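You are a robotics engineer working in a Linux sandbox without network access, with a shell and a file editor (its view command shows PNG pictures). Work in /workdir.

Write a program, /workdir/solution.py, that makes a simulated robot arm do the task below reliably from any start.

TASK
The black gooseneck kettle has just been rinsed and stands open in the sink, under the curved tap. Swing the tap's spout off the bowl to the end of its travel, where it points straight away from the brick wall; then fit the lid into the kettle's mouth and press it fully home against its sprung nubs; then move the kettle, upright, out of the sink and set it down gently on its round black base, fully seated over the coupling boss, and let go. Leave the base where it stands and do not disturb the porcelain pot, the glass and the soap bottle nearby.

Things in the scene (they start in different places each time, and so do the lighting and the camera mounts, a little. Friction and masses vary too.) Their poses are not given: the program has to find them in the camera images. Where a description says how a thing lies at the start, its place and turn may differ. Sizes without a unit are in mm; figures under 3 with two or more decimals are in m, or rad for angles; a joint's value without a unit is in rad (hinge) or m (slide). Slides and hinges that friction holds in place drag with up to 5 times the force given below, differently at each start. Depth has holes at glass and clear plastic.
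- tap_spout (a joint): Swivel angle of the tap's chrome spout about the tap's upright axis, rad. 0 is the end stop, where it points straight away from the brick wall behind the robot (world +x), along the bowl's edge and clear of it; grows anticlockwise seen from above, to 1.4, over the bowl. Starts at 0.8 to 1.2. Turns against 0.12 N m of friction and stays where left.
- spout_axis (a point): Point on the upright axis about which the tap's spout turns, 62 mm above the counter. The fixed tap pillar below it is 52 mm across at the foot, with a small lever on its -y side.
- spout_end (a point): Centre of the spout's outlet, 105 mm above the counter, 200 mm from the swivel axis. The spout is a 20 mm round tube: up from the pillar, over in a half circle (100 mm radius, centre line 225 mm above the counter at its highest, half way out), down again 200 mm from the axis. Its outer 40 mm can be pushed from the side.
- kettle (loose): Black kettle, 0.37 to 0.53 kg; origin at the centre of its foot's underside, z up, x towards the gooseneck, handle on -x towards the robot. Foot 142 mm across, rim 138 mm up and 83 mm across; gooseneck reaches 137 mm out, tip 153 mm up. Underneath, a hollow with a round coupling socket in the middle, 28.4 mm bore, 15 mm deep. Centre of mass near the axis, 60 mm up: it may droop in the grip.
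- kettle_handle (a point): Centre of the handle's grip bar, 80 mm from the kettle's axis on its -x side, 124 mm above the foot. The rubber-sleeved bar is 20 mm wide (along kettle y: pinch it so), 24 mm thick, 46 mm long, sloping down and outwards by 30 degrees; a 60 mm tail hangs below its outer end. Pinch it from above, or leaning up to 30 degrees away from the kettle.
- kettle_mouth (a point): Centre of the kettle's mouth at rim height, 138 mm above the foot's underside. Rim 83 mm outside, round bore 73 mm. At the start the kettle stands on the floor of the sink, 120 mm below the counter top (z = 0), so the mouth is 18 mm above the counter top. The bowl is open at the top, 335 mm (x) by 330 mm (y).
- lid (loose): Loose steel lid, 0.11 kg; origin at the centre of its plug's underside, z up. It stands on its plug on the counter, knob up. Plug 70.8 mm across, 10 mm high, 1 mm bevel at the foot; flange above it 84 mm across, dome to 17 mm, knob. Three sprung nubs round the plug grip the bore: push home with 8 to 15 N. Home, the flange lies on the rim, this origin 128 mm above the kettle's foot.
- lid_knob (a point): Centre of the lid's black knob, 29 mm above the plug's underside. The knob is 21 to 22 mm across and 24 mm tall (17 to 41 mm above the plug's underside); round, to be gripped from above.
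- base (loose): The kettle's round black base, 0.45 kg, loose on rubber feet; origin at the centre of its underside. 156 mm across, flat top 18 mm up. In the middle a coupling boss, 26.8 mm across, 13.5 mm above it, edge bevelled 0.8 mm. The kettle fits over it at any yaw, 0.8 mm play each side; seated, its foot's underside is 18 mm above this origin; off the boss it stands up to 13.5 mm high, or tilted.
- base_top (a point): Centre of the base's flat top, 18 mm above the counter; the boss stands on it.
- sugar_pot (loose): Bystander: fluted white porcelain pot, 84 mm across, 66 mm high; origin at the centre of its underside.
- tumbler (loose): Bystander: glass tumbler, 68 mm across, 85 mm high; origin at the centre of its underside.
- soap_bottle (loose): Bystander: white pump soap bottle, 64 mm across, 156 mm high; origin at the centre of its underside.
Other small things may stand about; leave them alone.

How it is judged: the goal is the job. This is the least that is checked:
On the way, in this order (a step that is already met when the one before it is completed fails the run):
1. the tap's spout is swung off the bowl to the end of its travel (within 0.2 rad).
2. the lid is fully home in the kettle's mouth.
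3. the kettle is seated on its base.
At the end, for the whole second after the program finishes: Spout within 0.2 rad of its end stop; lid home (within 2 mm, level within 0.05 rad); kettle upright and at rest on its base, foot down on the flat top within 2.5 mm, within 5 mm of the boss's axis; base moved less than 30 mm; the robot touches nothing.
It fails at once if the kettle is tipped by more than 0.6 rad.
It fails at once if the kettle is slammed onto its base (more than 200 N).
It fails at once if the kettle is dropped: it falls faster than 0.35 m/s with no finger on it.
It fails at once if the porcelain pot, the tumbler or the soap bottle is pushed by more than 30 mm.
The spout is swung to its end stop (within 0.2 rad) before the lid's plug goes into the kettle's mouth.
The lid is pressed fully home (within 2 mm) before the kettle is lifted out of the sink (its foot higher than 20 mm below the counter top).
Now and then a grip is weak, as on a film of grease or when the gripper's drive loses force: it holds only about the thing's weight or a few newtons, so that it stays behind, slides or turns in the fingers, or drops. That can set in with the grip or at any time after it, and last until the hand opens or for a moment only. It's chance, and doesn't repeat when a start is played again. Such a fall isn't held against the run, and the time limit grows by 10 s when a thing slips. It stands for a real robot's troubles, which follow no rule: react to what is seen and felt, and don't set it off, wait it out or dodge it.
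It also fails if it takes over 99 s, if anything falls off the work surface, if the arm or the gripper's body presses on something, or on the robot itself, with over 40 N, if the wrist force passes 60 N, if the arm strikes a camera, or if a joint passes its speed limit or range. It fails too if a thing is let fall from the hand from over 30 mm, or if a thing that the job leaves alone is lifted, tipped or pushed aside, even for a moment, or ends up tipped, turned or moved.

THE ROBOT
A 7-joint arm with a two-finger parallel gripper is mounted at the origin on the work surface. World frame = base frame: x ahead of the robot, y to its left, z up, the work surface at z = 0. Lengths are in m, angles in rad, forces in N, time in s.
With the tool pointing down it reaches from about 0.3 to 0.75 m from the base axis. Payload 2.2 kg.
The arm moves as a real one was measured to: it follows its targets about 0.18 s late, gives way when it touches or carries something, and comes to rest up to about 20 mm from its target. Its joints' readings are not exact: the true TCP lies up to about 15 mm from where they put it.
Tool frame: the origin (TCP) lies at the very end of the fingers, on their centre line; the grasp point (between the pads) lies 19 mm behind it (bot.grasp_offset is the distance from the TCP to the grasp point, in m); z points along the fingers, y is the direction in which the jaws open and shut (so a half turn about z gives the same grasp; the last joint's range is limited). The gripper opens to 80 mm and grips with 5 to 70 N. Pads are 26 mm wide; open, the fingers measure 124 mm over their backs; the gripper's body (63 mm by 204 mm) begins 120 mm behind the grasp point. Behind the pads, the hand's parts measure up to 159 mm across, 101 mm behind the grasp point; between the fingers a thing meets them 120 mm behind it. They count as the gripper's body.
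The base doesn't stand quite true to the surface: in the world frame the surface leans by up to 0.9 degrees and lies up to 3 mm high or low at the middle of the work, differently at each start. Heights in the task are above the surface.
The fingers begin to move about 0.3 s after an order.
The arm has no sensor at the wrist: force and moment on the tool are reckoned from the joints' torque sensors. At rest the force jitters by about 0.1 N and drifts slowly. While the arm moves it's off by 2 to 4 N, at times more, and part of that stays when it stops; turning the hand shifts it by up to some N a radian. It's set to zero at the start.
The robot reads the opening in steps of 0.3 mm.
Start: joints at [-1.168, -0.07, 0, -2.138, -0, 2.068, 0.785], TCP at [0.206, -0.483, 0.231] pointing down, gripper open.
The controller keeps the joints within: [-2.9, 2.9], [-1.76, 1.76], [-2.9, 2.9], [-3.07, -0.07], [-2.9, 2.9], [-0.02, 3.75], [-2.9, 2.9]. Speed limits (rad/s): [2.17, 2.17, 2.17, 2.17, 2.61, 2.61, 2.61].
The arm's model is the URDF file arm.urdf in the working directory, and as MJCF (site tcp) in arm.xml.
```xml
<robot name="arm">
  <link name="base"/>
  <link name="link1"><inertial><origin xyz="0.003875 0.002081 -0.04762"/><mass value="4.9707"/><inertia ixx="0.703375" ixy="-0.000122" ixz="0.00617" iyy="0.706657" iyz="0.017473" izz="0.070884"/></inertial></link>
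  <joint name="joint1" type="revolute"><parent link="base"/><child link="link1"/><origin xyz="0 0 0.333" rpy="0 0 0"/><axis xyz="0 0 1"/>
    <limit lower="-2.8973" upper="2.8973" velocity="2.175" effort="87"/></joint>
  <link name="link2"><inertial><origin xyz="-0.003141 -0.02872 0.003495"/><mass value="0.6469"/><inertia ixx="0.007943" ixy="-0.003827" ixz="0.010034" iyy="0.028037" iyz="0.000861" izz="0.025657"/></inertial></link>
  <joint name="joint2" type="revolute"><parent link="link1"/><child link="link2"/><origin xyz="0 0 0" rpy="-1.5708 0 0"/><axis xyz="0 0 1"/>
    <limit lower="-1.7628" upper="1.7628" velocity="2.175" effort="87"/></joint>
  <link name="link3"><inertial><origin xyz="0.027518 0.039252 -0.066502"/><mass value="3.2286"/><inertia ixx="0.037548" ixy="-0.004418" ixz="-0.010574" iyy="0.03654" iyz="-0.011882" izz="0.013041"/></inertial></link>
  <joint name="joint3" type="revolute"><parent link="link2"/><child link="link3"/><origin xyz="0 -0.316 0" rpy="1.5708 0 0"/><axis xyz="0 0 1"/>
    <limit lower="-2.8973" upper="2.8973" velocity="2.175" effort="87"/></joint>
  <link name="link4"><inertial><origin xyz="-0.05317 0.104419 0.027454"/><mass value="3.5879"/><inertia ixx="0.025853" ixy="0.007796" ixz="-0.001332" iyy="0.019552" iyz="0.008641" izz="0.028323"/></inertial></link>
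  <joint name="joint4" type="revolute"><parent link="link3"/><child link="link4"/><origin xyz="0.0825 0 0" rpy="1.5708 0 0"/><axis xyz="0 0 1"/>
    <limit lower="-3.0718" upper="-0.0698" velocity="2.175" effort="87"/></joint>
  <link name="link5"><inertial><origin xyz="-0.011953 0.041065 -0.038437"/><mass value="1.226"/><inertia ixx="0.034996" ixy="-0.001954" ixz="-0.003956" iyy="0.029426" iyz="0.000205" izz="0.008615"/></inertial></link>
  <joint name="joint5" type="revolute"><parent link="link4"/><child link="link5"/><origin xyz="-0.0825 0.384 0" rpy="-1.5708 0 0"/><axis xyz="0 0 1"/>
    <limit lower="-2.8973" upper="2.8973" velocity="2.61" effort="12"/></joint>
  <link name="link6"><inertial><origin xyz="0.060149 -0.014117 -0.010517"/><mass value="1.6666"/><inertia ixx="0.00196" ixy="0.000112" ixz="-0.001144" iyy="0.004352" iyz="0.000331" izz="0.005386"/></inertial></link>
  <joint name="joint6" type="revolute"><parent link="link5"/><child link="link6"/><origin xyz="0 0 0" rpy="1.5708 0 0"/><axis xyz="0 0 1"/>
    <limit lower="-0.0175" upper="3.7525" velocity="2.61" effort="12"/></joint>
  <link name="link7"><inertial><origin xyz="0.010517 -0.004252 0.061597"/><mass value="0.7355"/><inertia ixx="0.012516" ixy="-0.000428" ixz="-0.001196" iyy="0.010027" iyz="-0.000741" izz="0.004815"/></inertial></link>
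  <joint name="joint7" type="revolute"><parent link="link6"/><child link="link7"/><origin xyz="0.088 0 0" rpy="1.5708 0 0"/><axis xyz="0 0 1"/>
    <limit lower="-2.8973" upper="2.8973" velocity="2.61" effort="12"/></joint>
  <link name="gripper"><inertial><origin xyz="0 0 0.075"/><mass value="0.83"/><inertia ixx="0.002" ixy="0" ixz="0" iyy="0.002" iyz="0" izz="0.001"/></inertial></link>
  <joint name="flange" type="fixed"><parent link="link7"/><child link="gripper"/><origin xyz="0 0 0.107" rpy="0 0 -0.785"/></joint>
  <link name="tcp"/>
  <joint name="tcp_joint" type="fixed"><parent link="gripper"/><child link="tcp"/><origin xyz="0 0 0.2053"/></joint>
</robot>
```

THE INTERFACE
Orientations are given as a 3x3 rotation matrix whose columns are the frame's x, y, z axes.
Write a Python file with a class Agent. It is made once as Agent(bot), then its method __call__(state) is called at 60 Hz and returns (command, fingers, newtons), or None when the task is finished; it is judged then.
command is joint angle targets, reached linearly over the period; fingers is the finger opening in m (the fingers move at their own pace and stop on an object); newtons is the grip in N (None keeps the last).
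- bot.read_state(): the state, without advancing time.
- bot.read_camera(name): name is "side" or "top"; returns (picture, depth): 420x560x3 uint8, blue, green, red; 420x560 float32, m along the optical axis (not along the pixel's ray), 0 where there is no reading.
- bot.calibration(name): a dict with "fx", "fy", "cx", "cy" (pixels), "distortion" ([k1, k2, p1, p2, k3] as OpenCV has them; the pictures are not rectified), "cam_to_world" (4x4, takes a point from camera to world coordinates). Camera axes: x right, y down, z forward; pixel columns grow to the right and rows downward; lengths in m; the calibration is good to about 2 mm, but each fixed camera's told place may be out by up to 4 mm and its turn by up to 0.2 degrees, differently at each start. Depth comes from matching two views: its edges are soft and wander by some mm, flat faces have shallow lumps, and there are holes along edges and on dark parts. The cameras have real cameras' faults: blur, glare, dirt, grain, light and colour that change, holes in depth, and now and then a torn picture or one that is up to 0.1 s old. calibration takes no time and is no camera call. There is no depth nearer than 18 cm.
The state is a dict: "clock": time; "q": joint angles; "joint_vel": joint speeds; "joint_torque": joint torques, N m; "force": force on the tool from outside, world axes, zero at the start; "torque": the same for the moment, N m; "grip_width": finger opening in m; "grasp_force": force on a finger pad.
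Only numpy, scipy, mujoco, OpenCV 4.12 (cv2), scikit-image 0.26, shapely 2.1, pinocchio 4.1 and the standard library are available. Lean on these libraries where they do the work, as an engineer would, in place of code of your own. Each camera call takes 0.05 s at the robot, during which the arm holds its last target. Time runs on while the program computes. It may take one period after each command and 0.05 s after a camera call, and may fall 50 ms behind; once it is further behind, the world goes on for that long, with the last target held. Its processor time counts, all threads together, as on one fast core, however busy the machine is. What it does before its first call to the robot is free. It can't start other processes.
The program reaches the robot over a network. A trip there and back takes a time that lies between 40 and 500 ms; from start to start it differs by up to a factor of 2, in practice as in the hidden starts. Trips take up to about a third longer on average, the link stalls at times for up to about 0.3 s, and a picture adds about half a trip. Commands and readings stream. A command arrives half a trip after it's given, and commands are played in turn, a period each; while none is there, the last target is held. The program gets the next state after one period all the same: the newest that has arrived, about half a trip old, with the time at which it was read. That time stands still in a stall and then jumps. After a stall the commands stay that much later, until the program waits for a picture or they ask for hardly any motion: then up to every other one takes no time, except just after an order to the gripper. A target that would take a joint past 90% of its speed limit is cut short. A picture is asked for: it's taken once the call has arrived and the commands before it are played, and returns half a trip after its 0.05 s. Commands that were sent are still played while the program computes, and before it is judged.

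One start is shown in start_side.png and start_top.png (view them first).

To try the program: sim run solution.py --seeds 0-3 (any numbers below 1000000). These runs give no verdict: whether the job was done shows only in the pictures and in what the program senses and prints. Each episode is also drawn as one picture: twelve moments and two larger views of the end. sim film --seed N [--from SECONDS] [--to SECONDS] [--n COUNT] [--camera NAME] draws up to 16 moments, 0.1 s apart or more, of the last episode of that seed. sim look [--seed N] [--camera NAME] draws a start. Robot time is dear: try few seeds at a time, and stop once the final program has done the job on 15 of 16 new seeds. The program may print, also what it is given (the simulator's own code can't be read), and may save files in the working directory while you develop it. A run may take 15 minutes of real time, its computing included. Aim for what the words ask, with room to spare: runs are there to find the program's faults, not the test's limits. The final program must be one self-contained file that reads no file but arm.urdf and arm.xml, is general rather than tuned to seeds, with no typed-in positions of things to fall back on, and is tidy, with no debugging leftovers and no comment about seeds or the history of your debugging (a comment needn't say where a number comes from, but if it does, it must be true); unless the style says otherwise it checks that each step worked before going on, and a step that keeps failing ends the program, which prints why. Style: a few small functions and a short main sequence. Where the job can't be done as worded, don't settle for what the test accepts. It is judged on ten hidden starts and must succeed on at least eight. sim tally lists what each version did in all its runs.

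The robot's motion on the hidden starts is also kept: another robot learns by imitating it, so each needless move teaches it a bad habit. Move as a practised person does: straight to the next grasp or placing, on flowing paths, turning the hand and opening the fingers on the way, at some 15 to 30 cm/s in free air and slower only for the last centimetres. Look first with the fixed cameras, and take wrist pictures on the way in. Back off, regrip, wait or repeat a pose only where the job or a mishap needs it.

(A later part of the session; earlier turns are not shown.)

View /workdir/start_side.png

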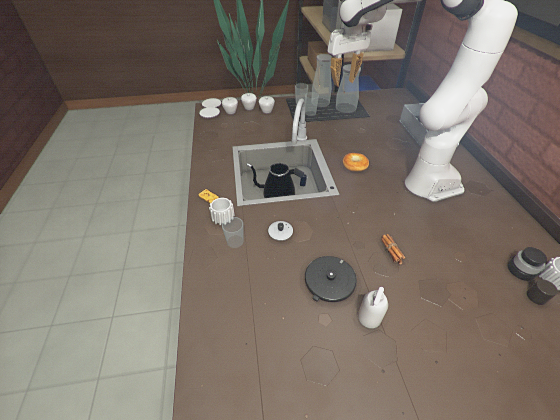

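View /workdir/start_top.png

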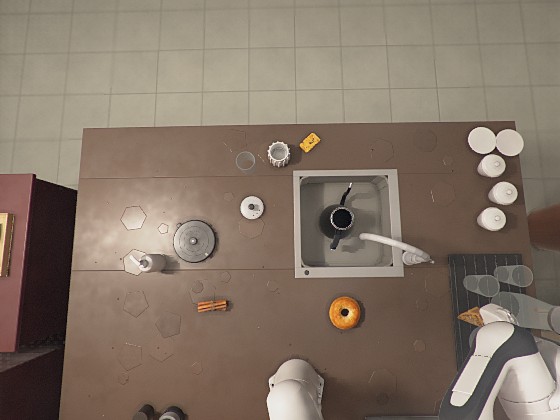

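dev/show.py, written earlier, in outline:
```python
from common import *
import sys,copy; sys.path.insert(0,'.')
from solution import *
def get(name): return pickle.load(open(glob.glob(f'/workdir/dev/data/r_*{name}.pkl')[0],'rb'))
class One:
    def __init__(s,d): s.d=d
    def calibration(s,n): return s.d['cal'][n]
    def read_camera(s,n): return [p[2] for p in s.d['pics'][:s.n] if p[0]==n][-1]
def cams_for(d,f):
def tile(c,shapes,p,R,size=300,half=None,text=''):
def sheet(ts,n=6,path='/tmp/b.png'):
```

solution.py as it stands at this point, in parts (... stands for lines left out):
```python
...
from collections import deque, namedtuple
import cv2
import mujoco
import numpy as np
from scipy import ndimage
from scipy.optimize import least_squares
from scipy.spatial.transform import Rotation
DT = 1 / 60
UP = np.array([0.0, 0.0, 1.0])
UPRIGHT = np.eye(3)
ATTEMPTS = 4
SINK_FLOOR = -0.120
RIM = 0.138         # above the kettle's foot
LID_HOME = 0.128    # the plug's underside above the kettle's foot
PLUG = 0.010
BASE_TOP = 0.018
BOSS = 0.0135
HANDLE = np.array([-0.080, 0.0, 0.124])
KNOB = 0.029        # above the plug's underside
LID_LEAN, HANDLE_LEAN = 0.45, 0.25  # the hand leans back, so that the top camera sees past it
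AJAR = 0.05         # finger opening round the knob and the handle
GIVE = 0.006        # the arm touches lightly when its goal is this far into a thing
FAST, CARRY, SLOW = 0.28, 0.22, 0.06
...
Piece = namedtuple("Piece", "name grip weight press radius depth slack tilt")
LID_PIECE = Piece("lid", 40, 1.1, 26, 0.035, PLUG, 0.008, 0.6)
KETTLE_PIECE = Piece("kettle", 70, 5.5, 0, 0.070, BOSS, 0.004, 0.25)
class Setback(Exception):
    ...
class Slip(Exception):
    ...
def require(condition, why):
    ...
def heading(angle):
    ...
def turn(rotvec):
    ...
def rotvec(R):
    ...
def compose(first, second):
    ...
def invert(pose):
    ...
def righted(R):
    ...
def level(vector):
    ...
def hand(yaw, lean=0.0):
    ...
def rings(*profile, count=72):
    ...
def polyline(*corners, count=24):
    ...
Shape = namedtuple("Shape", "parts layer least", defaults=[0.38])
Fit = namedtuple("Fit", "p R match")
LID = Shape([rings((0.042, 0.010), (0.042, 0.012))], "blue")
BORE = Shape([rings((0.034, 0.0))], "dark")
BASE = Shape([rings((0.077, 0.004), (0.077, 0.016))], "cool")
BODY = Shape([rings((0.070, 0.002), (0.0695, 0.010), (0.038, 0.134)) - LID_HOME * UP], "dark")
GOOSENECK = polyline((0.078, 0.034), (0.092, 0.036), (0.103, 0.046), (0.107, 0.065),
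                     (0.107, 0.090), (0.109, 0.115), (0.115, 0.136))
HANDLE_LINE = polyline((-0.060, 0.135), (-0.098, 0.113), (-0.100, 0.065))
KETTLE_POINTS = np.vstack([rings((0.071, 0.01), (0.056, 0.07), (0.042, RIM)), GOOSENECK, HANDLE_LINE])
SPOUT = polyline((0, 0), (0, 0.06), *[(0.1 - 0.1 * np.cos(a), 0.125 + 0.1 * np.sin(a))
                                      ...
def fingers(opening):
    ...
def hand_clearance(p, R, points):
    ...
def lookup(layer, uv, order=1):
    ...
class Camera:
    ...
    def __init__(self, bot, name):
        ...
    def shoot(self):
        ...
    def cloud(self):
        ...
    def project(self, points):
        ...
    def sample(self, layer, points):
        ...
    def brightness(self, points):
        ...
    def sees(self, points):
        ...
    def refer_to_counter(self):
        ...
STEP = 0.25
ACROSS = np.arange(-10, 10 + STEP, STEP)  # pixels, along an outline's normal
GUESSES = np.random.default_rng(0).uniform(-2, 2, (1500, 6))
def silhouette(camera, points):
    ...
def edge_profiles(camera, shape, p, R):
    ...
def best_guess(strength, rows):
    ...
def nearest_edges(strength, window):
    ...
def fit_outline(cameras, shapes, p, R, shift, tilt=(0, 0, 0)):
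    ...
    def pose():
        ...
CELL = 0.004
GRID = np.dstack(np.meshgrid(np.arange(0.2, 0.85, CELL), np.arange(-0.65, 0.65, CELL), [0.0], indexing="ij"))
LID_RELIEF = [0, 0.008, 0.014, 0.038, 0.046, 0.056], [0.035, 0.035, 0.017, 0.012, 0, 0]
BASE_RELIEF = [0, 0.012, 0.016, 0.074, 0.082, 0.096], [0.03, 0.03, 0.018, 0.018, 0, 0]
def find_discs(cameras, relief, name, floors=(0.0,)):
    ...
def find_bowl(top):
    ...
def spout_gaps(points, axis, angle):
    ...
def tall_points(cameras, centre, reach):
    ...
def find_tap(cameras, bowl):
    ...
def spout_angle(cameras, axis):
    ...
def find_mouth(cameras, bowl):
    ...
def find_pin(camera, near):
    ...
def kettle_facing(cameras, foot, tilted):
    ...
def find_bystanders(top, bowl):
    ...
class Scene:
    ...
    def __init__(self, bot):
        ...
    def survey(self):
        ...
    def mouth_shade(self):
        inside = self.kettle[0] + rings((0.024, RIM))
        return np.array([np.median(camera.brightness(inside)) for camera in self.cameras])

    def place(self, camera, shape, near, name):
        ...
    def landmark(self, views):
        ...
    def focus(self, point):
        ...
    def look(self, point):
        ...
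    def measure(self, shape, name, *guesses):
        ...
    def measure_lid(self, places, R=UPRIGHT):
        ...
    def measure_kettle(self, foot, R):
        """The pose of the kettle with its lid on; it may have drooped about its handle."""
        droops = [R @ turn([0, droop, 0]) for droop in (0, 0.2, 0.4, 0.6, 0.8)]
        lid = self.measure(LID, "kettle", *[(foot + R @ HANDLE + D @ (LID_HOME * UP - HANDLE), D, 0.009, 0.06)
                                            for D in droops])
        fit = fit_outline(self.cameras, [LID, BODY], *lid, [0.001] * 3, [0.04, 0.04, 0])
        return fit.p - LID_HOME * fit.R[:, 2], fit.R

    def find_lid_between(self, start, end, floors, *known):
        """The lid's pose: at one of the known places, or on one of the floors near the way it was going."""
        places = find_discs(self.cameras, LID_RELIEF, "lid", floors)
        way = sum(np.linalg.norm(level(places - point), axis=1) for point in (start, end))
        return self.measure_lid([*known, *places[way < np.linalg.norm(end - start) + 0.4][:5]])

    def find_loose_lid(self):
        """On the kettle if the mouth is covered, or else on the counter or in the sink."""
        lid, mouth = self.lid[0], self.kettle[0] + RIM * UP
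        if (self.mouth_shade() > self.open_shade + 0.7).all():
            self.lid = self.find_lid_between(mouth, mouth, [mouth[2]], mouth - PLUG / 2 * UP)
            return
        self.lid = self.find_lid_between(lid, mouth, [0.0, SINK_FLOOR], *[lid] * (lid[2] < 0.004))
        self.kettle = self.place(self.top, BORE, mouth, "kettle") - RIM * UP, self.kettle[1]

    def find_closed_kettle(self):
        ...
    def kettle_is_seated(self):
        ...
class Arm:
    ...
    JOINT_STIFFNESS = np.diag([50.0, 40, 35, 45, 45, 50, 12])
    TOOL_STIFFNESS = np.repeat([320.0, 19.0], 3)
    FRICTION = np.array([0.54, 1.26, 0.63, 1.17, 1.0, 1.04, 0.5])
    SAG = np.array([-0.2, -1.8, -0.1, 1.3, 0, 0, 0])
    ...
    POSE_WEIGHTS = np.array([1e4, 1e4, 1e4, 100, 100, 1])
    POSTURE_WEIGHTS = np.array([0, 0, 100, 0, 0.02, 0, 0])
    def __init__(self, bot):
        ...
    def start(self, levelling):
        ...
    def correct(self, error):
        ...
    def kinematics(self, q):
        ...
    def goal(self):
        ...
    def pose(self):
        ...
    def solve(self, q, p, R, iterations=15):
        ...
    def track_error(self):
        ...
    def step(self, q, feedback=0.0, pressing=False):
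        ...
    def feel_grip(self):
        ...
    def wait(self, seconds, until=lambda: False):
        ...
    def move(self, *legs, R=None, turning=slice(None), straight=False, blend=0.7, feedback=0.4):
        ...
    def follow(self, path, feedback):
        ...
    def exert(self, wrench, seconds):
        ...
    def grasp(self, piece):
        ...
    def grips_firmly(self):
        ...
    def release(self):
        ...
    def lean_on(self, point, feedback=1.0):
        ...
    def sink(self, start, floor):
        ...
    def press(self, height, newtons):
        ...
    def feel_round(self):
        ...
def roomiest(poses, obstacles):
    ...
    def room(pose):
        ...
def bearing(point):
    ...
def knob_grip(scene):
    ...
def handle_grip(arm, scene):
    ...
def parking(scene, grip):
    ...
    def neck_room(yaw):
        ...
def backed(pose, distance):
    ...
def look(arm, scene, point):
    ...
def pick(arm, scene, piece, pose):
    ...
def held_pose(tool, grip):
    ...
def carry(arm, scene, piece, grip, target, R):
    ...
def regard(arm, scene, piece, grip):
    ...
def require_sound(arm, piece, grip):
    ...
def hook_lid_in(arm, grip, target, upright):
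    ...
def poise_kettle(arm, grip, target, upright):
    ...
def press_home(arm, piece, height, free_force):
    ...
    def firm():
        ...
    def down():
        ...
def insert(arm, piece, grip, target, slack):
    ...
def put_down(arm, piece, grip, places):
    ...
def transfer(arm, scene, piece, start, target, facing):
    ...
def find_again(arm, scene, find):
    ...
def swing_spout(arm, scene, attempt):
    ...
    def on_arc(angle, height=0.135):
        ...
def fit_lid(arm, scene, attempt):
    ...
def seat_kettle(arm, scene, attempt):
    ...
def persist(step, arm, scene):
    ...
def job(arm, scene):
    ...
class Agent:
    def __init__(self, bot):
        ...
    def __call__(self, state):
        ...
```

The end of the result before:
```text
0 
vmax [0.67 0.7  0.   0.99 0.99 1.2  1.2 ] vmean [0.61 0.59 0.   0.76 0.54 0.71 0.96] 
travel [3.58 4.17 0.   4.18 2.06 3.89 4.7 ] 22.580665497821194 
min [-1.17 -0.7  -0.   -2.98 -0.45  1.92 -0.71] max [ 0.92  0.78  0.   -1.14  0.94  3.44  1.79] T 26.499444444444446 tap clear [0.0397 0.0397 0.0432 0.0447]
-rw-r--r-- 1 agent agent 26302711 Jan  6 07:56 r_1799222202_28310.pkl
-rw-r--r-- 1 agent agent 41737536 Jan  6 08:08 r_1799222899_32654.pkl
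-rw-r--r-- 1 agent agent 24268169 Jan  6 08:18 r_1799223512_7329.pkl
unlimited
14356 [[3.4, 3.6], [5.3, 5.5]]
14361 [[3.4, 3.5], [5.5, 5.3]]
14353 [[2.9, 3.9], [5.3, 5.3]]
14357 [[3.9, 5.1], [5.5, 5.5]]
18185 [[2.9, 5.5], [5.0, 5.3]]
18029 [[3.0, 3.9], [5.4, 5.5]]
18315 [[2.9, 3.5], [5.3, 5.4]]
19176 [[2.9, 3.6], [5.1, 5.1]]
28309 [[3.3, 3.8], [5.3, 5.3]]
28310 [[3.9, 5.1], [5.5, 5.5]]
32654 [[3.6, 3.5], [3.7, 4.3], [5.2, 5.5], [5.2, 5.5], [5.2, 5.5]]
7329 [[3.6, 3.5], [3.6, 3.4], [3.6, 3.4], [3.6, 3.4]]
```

```bash
cd /workdir && python - <<'EOF'
s=open('solution.py').read()
def rep(a,b):
    global s
    assert s.count(a)==1,a
    s=s.replace(a,b)
rep('''        inside = self.kettle[0] + rings((0.024, RIM))
        return np.array([np.median(camera.brightness(inside)) for camera in self.cameras])
''','''        return np.median(self.top.brightness(self.kettle[0] + rings((0.024, RIM))))
''')
rep("if (self.mouth_shade() > self.open_shade + 0.7).all():","if self.mouth_shade() > self.open_shade + 0.7:")
rep('''*[lid] * (lid[2] < 0.004))''','''lid * [1, 1, 0])''') if False else None
open('solution.py','w').write(s)
EOF
sed -i 's/def read_camera(s,n): return \[p\[2\] for p in s.d\[.pics.\]\[:s.n\] if p\[0\]==n\]\[-1\]/def read_camera(s,n): r=[p[2] for p in s.d["pics"][:s.n] if p[0]==n][-1]; return r[0],r[1].astype("f4")/' dev/show.py
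mk(){ (cat solution.py dev/wrap.py; echo "FAULTS=$2"; cat dev/faults.py) > dev/f$1.py; }
mk 2 "[('lid',lambda d:np.hypot(*d[:2])>0.12,'open',0.25,True),('kettle',lambda d:np.hypot(*d[:2])>0.3,22,99,True)]"
cat > dev/hov.py <<'EOF'
_hook=hook_lid_in; _once=[]
def hook_lid_in(arm,*a):
    if not _once: _once.append(1); HOVER.append(1)
    yield from _hook(arm,*a)
HOVER=[]
EOF
(cat solution.py dev/wrap.py dev/hov.py; echo "FAULTS=[('lid',lambda d:bool(HOVER),'open',0.2,True),('kettle',lambda d:d[2]>0.001,6,99,True)]"; cat dev/faults.py) > dev/f3.py
(sim run dev/f2.py --seeds 26 > /tmp/f1.txt; sim run dev/f3.py --seeds 27 > /tmp/f2.txt); cat /tmp/f1.txt /tmp/f2.txt | tee -a dev/runs.txt
```

```text
seed 26: ran (17.41 s, 0.5 s of it while the program computed)
  peaks (forces smoothed over 0.04 s; joint_speed as a share of its limit): {'wrist_N': 11.75, 'joint_speed': 0.38}
  printed:
    Traceback (most recent call last):
      File "/workdir/dev/f2.py", line 992, in __call__
        try: r=super().__call__(st)
               ~~~~~~~~~~~~~~~~^^^^
      File "/workdir/dev/f2.py", line 964, in __call__
        return next(self.commands, None)
      File "/workdir/dev/f2.py", line 952, in job
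        yield from persist(step, arm, scene)
      File "/workdir/dev/f2.py", line 942, in persist
        return (yield from step(arm, scene, attempt))
                ^^^^^^^^^^^^^^^^^^^^^^^^^^^^^^^^^^^^
      File "/workdir/dev/f2.py", line 907, in fit_lid
        yield from find_again(arm, scene, scene.find_loose_lid)
      File "/workdir/dev/f2.py", line 873, in find_again
        find()
        ~~~~^^
      File "/workdir/dev/f2.py", line 471, in find_loose_lid
        self.lid = self.find_lid_between(lid, mouth, [0.0, SINK_FLOOR], *[lid] * (lid[2] < 0.004))
                                                                         ~~~~~~^~~~~~~~~~~~~~~~~~
    TypeError: can't multiply sequence by non-int of type 'numpy.bool'
    [0.0] disc base [ 5.85  10.421 10.847 11.392]
    [0.0] disc lid [ 6.041  8.383  9.148  9.368  9.404 10.086]
    [8.4] spout 0.02
    [12.2] FAULT lid ('open', 0.25, True) [ 0.55  -0.009  0.083]
    [13.2] slip
    [13.5] fit_lid: the lid slipped out of the fingers
    [15.7] Traceback (most recent call last):
      File "/workdir/dev/f2.py", line 992, in __call__
        try: r=super().__call__(st)
               ~~~~~~~~~~~~~~~~^^^^
      File "/workdir/dev/f2.py", line 964, in __call__
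        return next(self.commands, None)
      File "/workdir/dev/f2.py", line 952, in job
        yield from persist(step, arm, scene)
      File "/workdir/dev/f2.py", line 942, in persist
        return (yield from step(arm, scene, attempt))
                ^^^^^^^^^^^^^^^^^^^^^^^^^^^^^^^^^^^^
      File "/workdir/dev/f2.py", line 907, in fit_lid
        yield from find_again(arm, scene, scene.find_loose_lid)
      File "/workdir/dev/f2.py", line 873, in find_again
        find()
        ~~~~^^
      File "/workdir/dev/f2.py", line 471, in find_loose_lid
        self.lid = self.find_lid_between(lid, mouth, [0.0, SINK_FLOOR], *[lid] * (lid[2] < 0.004))
                                                                         ~~~~~~^~~~~~~~~~~~~~~~~~
    TypeError: can't multiply sequence by non-int of type 'numpy.bool'
    
    log 1799223688_8412
seed 26 drawn, picture: /workdir/pics/film_53_26.png
1 run
seed 27: ran (42.51 s, 2.2 s of it while the program computed)
  peaks (forces smoothed over 0.04 s; joint_speed as a share of its limit): {'wrist_N': 28.25, 'joint_speed': 0.43}
  printed:
    [0.0] disc base [ 5.574 10.414 10.589 11.035]
    [0.0] disc lid [ 6.212  8.375  8.503  9.051  9.627 10.136]
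    [8.4] spout 0.04
    [13.3] held err [-0.423  2.553  0.541] [-0.003 -0.002  0.   ]
    [13.3] FAULT lid ('open', 0.2, True) [ 0.554 -0.162  0.061]
    [16.8] pressed 0.077 27.957
    [19.3] lid home [-0.221  0.542  0.765] [0.002 0.012 1.   ]
    [22.0] slip
    [22.5] seat_kettle: the grip gave way
    [24.1] disc lid [ 7.1    8.283  9.621  9.984 10.102 10.364]
    [24.1] final [ 2.749 -7.862  6.936] 0.148
    [27.0] FAULT kettle (6, 99, True) [ 0.488 -0.15  -0.011]
    [32.3] seat_kettle: the kettle is not to be seen
    [33.9] disc lid [ 8.972  9.027  9.311 10.527 10.631 10.695]
    [36.5] disc lid [ 9.143  9.881 10.195 10.239 10.357 10.538]
    [36.5] seat_kettle: the lid is not to be seen
    [38.5] disc lid [ 9.031  9.887 10.275 10.37  10.611 10.65 ]
    [40.4] disc lid [ 9.807  9.934  9.947  9.998 10.491 10.527]
    [40.4] seat_kettle: the lid is not to be seen
    [40.4] Stopped: seat_kettle failed 4 times.
    log 1799223842_9555
seed 27 drawn, picture: /workdir/pics/film_54_27.png
1 run
```

```bash
cd /workdir && sim film --seed 27 --from 26.8 --to 35 --n 16 --camera side; python dev/show.py 9555 19 36 >/dev/null
```

View /tmp/a.png

View /workdir/pics/part_4_27.png

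```text
picture: /workdir/pics/part_4_27.png
```

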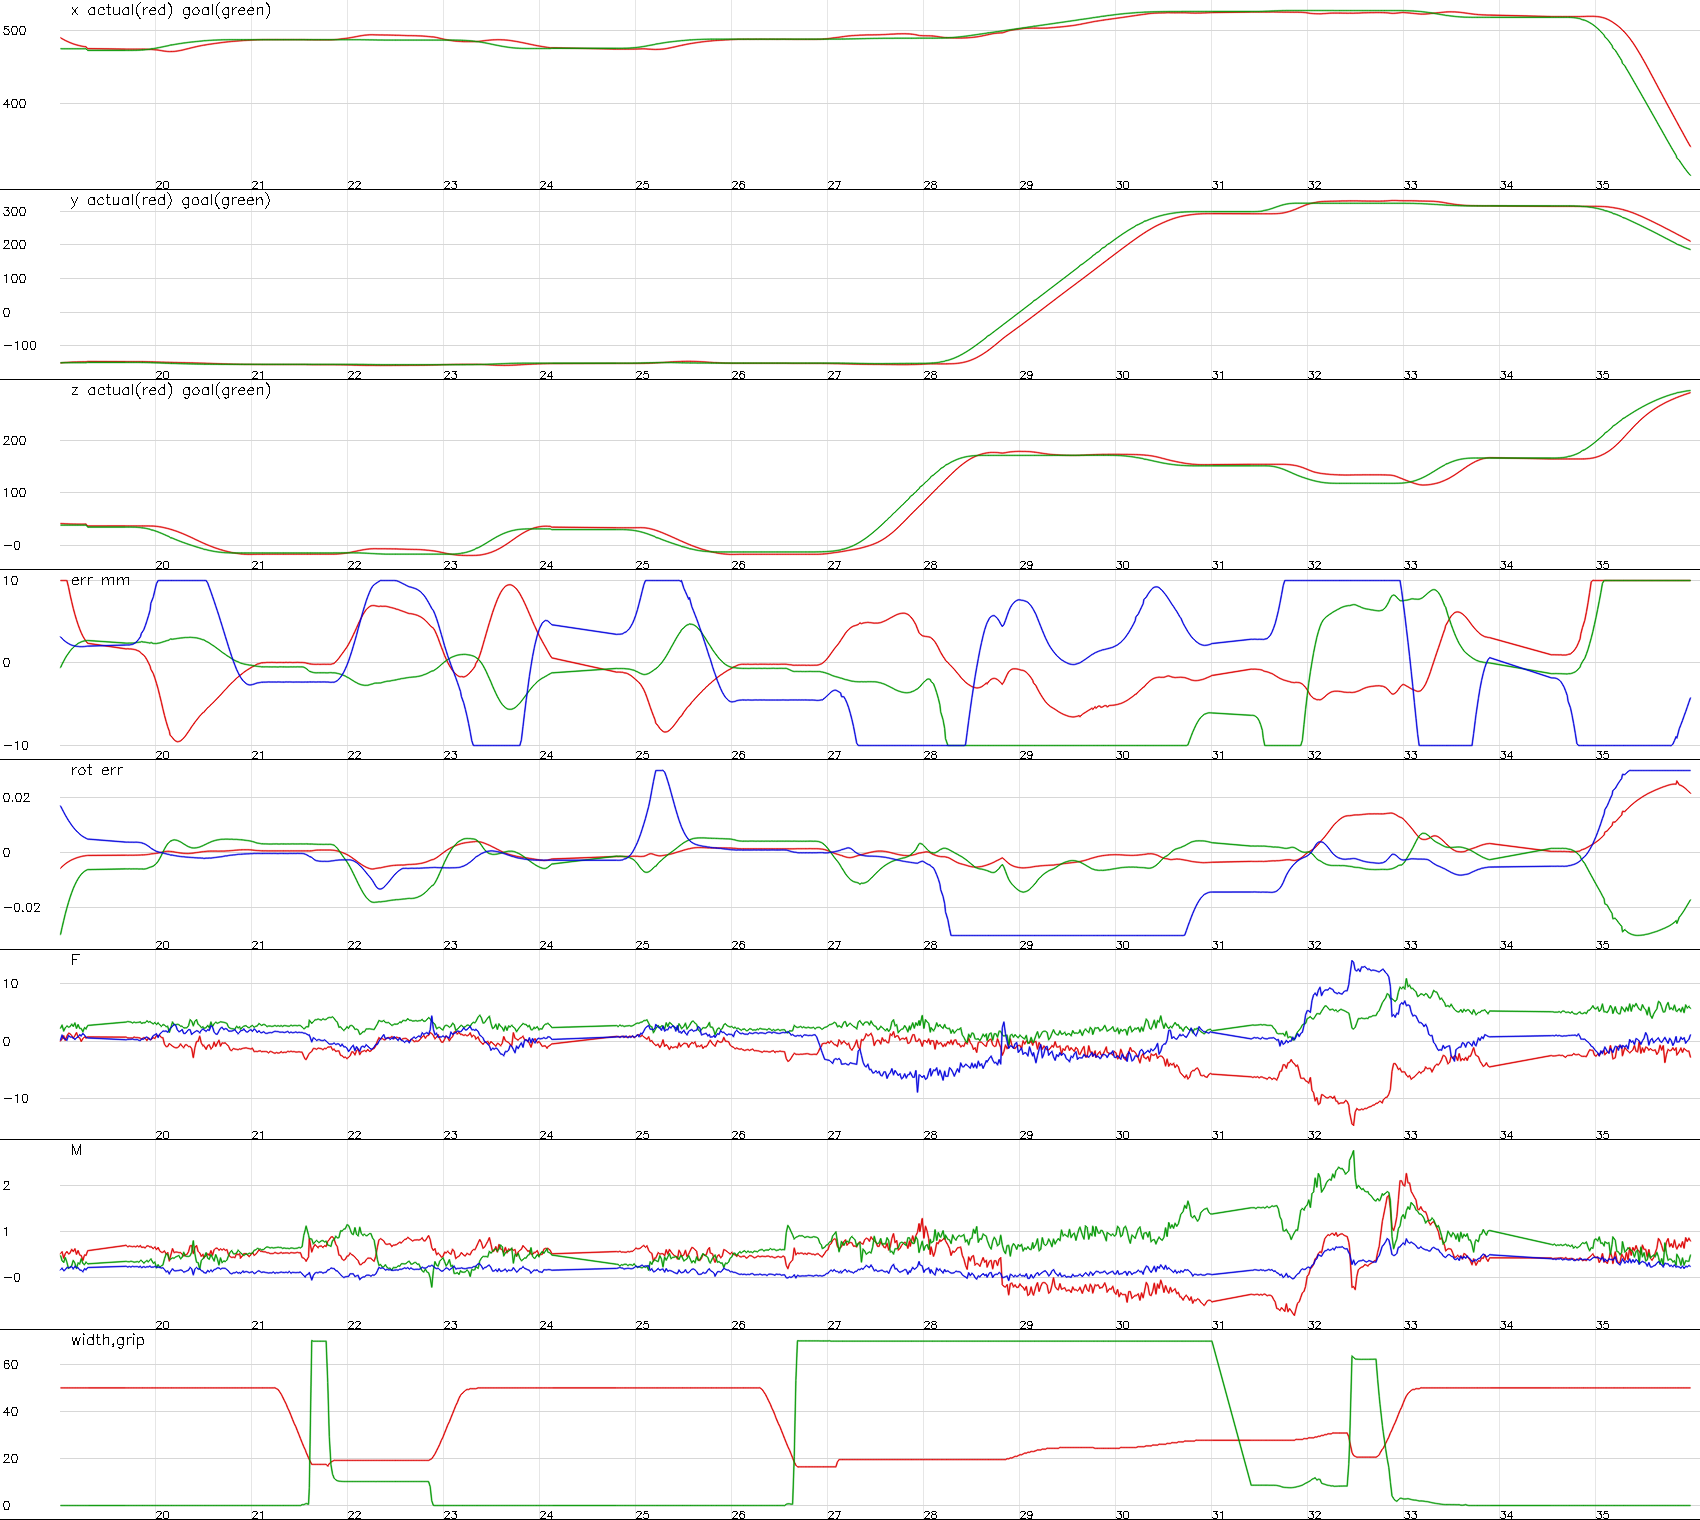

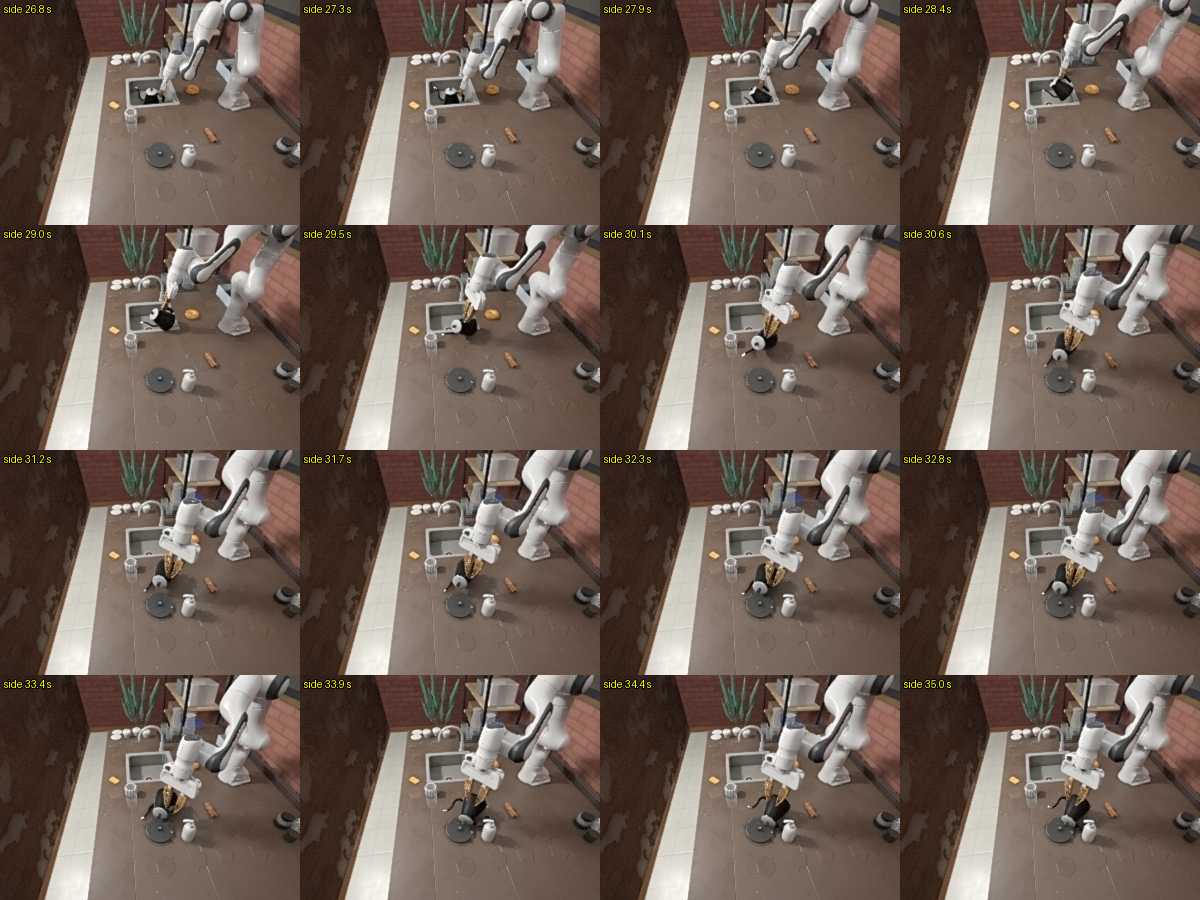

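```bash
cd /workdir && python - <<'EOF'
import sys,glob,pickle; sys.path.insert(0,'dev')
import numpy as np
for f in sorted(glob.glob('dev/data/r_*.pkl')):
    d=pickle.load(open(f,'rb')); L=d['log']
    t=np.array([l[0]['clock'] for l in L]); gf=np.array([l[0]['grasp_force'] for l in L]); w=np.array([l[0]['grip_width'] for l in L])*1e3; c=np.array([l[2][1:] for l in L])
    ev=[]; firm=False; i=0; t0=0
    while i<len(t):
        if c[i,0]>0: firm=False
        elif not firm and gf[i]>.97*c[i,1] and w[i]>10: firm=True; t0=t[i]
        elif firm and gf[i]<.93*c[i,1] and c[i,1]>20:
            j=i
            while j<len(t)-1 and gf[j]<.93*c[j,1] and c[j,0]==0: j+=1
            ev.append(f"{c[i,1]:.0f}N +{t[i]-t0:.1f}s min{gf[i:j+1][:25].min():.0f} for {t[j]-t[i]:.1f}"); i=j
        i+=1
    print(f[-10:-4],ev,[x[x.index('] [',10)+2:] for x in d['lines'] if 'held err' in x and '] [' in x[10:]])
EOF
```

```text
_10045 [] []
_10044 [] []
_12948 [] ['[-0.002 -0.001 -0.   ]', '[ 0.005  0.026 -0.   ]']
_12945 [] ['[-0.007 -0.001  0.   ]', '[ 0.012  0.014 -0.   ]']
_12947 [] ['[-0.004 -0.002  0.   ]', '[ 0.022  0.019 -0.   ]']
_12944 [] ['[-0.003  0.002  0.   ]', '[-0.001  0.014 -0.   ]']
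_18919 [] ['[-0.008 -0.     0.   ]', '[ 0.013  0.028 -0.   ]']
_18922 [] ['[ 0.003 -0.001  0.   ]', '[ 0.008  0.026 -0.   ]']
_18921 ['40N +0.9s min7 for 0.1'] ['[-0.004 -0.002 -0.   ]', '[-0.003  0.05  -0.   ]']
_18920 ['40N +0.2s min5 for 0.5'] ['[-0.014  0.001  0.   ]', '[-0.004  0.047  0.   ]']
_22964 [] ['[-0.003 -0.003 -0.   ]', '[0.022 0.016 0.   ]']
_22961 [] ['[-0.009 -0.004  0.   ]', '[0.007 0.029 0.   ]']
_22969 ['70N +0.2s min24 for 0.4'] ['[-0.005 -0.     0.   ]', '[ 0.01   0.084 -0.   ]']
_26493 [] ['[-0.004 -0.003  0.   ]', '[0.009 0.015 0.   ]']
_26733 [] ['[-0.008  0.003 -0.   ]', '[ 0.01  0.03 -0.  ]']
_24312 ['40N +0.2s min7 for 0.5'] ['[-0.002 -0.003 -0.   ]', '[0.012 0.049 0.   ]', '[0.004 0.003 0.   ]', '[-0. -0.  0.]', '[ 0.056  0.033 -0.   ]']
_30149 [] ['[-0.005 -0.001  0.   ]', '[ 0.001  0.024 -0.   ]']
_28420 ['40N +3.1s min15 for 1.9', '70N +5.1s min65 for 0.0'] ['[ 0.003 -0.001 -0.   ]', '[ 0.003  0.059 -0.   ]', '[-0.021  0.123 -0.   ]', '[-0.003  0.01  -0.   ]']
0_8129 [] ['[ 0.001 -0.004 -0.   ]', '[ 0.009  0.019 -0.   ]']
8_8128 [] ['[-0.003 -0.001  0.   ]', '[0.02  0.021 0.   ]']
_11354 [] ['[ 0.001 -0.004  0.   ]', '[ 0.01   0.018 -0.   ]']
_11352 [] ['[-0.003 -0.001 -0.   ]', '[0.019 0.02  0.   ]']
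_14356 [] ['[-0.005 -0.     0.   ]', '[0.007 0.03  0.   ]']
_14361 [] ['[-0.005 -0.001  0.   ]', '[0.014 0.024 0.   ]']
_14353 [] ['[-0.007 -0.003  0.   ]', '[ 0.009  0.025 -0.   ]']
_14357 [] ['[-0.006  0.001 -0.   ]', '[ 0.006 -0.004  0.   ]', '[0.02  0.029 0.   ]']
_18185 [] ['[ 0.003  0.002 -0.   ]', '[-0.001  0.03  -0.   ]']
_18029 [] ['[-0.003 -0.002 -0.   ]', '[-0.004  0.056 -0.   ]']
_18315 [] ['[ 0. -0.  0.]', '[-0.01  0.13  0.  ]']
_19176 [] ['[-0.004 -0.001  0.   ]', '[0.014 0.02  0.   ]']
_28309 [] ['[ 0.001 -0.005 -0.   ]', '[ 0.004  0.13  -0.002]']
_28310 [] ['[-0.005  0.003  0.   ]', '[0.    0.024 0.   ]']
_32654 ['40N +1.6s min0 for 3.0', '70N +1.1s min17 for 2.2', '70N +0.2s min33 for 0.6'] ['[ 0.236 -0.163  0.   ]', '[ 0.    -0.003  0.   ]', '[-0.046  0.484  0.002]', '[0.034 0.049 0.002]']
2_7329 ['40N +2.3s min0 for 0.4'] []
8_8412 ['40N +2.3s min0 for 0.4'] []
2_9555 ['70N +0.2s min10 for 0.7', '70N +4.7s min8 for 0.9'] ['[-0.003 -0.002  0.   ]']
```

```bash
cd /workdir && python - <<'EOF'
s=open('solution.py').read()
def rep(a,b):
    global s
    assert s.count(a)==1,a
    s=s.replace(a,b)
rep('''    def find_lid_between(self, start, end, floors, *known):''','''    def find_lid_between(self, start, end, floors, known=()):''')
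rep('''[mouth[2]], mouth - PLUG / 2 * UP)
            return
        self.lid = self.find_lid_between(lid, mouth, [0.0, SINK_FLOOR], *[lid] * (lid[2] < 0.004))
        self.kettle = self.place(self.top, BORE, mouth, "kettle") - RIM * UP, self.kettle[1]
''','''[mouth[2]], [mouth - PLUG / 2 * UP])
        else:
            self.lid = self.find_lid_between(lid, mouth, [0.0, SINK_FLOOR], [lid] if lid[2] < 0.004 else [])
            self.kettle = self.place(self.top, BORE, mouth, "kettle") - RIM * UP, self.kettle[1]
''')
rep('''        """On the kettle if the mouth is covered, or else on the counter or in the sink."""''','''        """On the kettle if the mouth is covered; or else on the counter or in the sink."""''')
open('solution.py','w').write(s)
EOF
cat > dev/replay.py <<'EOF'
from show import *
import solution as S
class Rep:
    def __init__(s,d): s.d=d; s.t=0; s.k=0
    def calibration(s,n): return s.d['cal'][n]
    def read_camera(s,n):
        c=[p for p in s.d['pics'] if p[0]==n]; c=sorted(c,key=lambda p:abs(p[1]['clock']-s.t)); c=[p for p in c if abs(p[1]['clock']-c[0][1]['clock'])<1.0]; s.k+=1; r=c[s.k%len(c)][2]; return r[0],r[1].astype('f4')
def scene(n):
    d=get(n); b=Rep(d); sc=Scene(b); sc.survey(); return b,sc
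if __name__=='__main__':
    b,sc=scene(sys.argv[1])
    for t in sys.argv[3:]:
        b.t=float(t); sc.look(sc.kettle[0])
        try: getattr(sc,sys.argv[2])(); print(t,sc.lid[0],sc.lid[1][:,2],sc.kettle[0],sc.kettle[1][:,0]); g=knob_grip(sc); print(g[0],g[1][:,2],g[1][:,1])
        except Setback as e: print(t,e)
EOF
python dev/replay.py 8412 find_loose_lid 16; python dev/replay.py 7329 find_loose_lid 16 22.5; python dev/replay.py 32654 find_loose_lid 17 28.7;  python dev/replay.py 32654 find_closed_kettle 37.6 56.7
```

```text
disc base [ 5.8495 10.4208 10.8473 11.3923]
disc lid [ 6.0408  8.3826  9.148   9.3682  9.4042 10.0861]
disc lid [ 9.259   9.2773  9.707   9.8276 10.1059 10.4097]
16 the lid is not to be seen
disc base [ 6.0415 10.8229 11.3985 11.4652]
disc lid [ 6.3304  8.2885  8.5647  9.5776  9.7543 10.1365]
disc lid [ 8.6146  8.9117  9.0713  9.7754 10.0019 10.2711]
16 the lid is not to be seen
disc lid [ 8.5382  8.7432  8.83    9.6761 10.1318 10.2101]
22.5 the lid is not to be seen
disc base [ 6.0415 10.8229 11.3985 11.4652]
disc lid [ 6.3304  8.2885  8.5647  9.5776  9.7543 10.1365]
disc lid [ 7.178   9.4406  9.8032  9.8503  9.9505 10.3435]
17 [ 0.5471 -0.0205  0.0011] [0.001 0.004 1.   ] [ 0.5582 -0.1909 -0.12  ] [0.996  0.0899 0.    ]
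[ 0.5512 -0.0205  0.0261] [ 0.4347 -0.0162 -0.9004] [-0.0372 -0.9993  0.    ]
disc lid [ 8.7922  9.4547  9.86   10.4517 10.5067 10.6074]
28.7 [ 0.557  -0.1903  0.0079] [0.0061 0.0191 0.9998] [ 0.5582 -0.1909 -0.12  ] [0.996  0.0899 0.    ]
[ 0.561  -0.191   0.0329] [ 0.4118 -0.1402 -0.9004] [-0.3223 -0.9466  0.    ]
disc base [ 6.0415 10.8229 11.3985 11.4652]
disc lid [ 6.3304  8.2885  8.5647  9.5776  9.7543 10.1365]
disc lid [ 7.6652  8.2202 10.7086 10.748  10.9252 10.9882]
37.6 [0.5106 0.1057 0.    ] [0. 0. 1.] [ 0.5604 -0.1916 -0.1198] [ 0.994   0.1092 -0.0037]
[0.5146 0.1065 0.025 ] [ 0.4259  0.0882 -0.9004] [ 0.2027 -0.9792  0.    ]
disc lid [ 7.3848  9.5336  9.8693 10.4659 10.5642 10.8475]
56.7 [0.5106 0.1057 0.    ] [0. 0. 1.] [0.4024 0.368  0.0183] [ 0.9352  0.3521 -0.0368]
[0.5146 0.1065 0.025 ] [ 0.4259  0.0882 -0.9004] [ 0.2027 -0.9792  0.    ]
```

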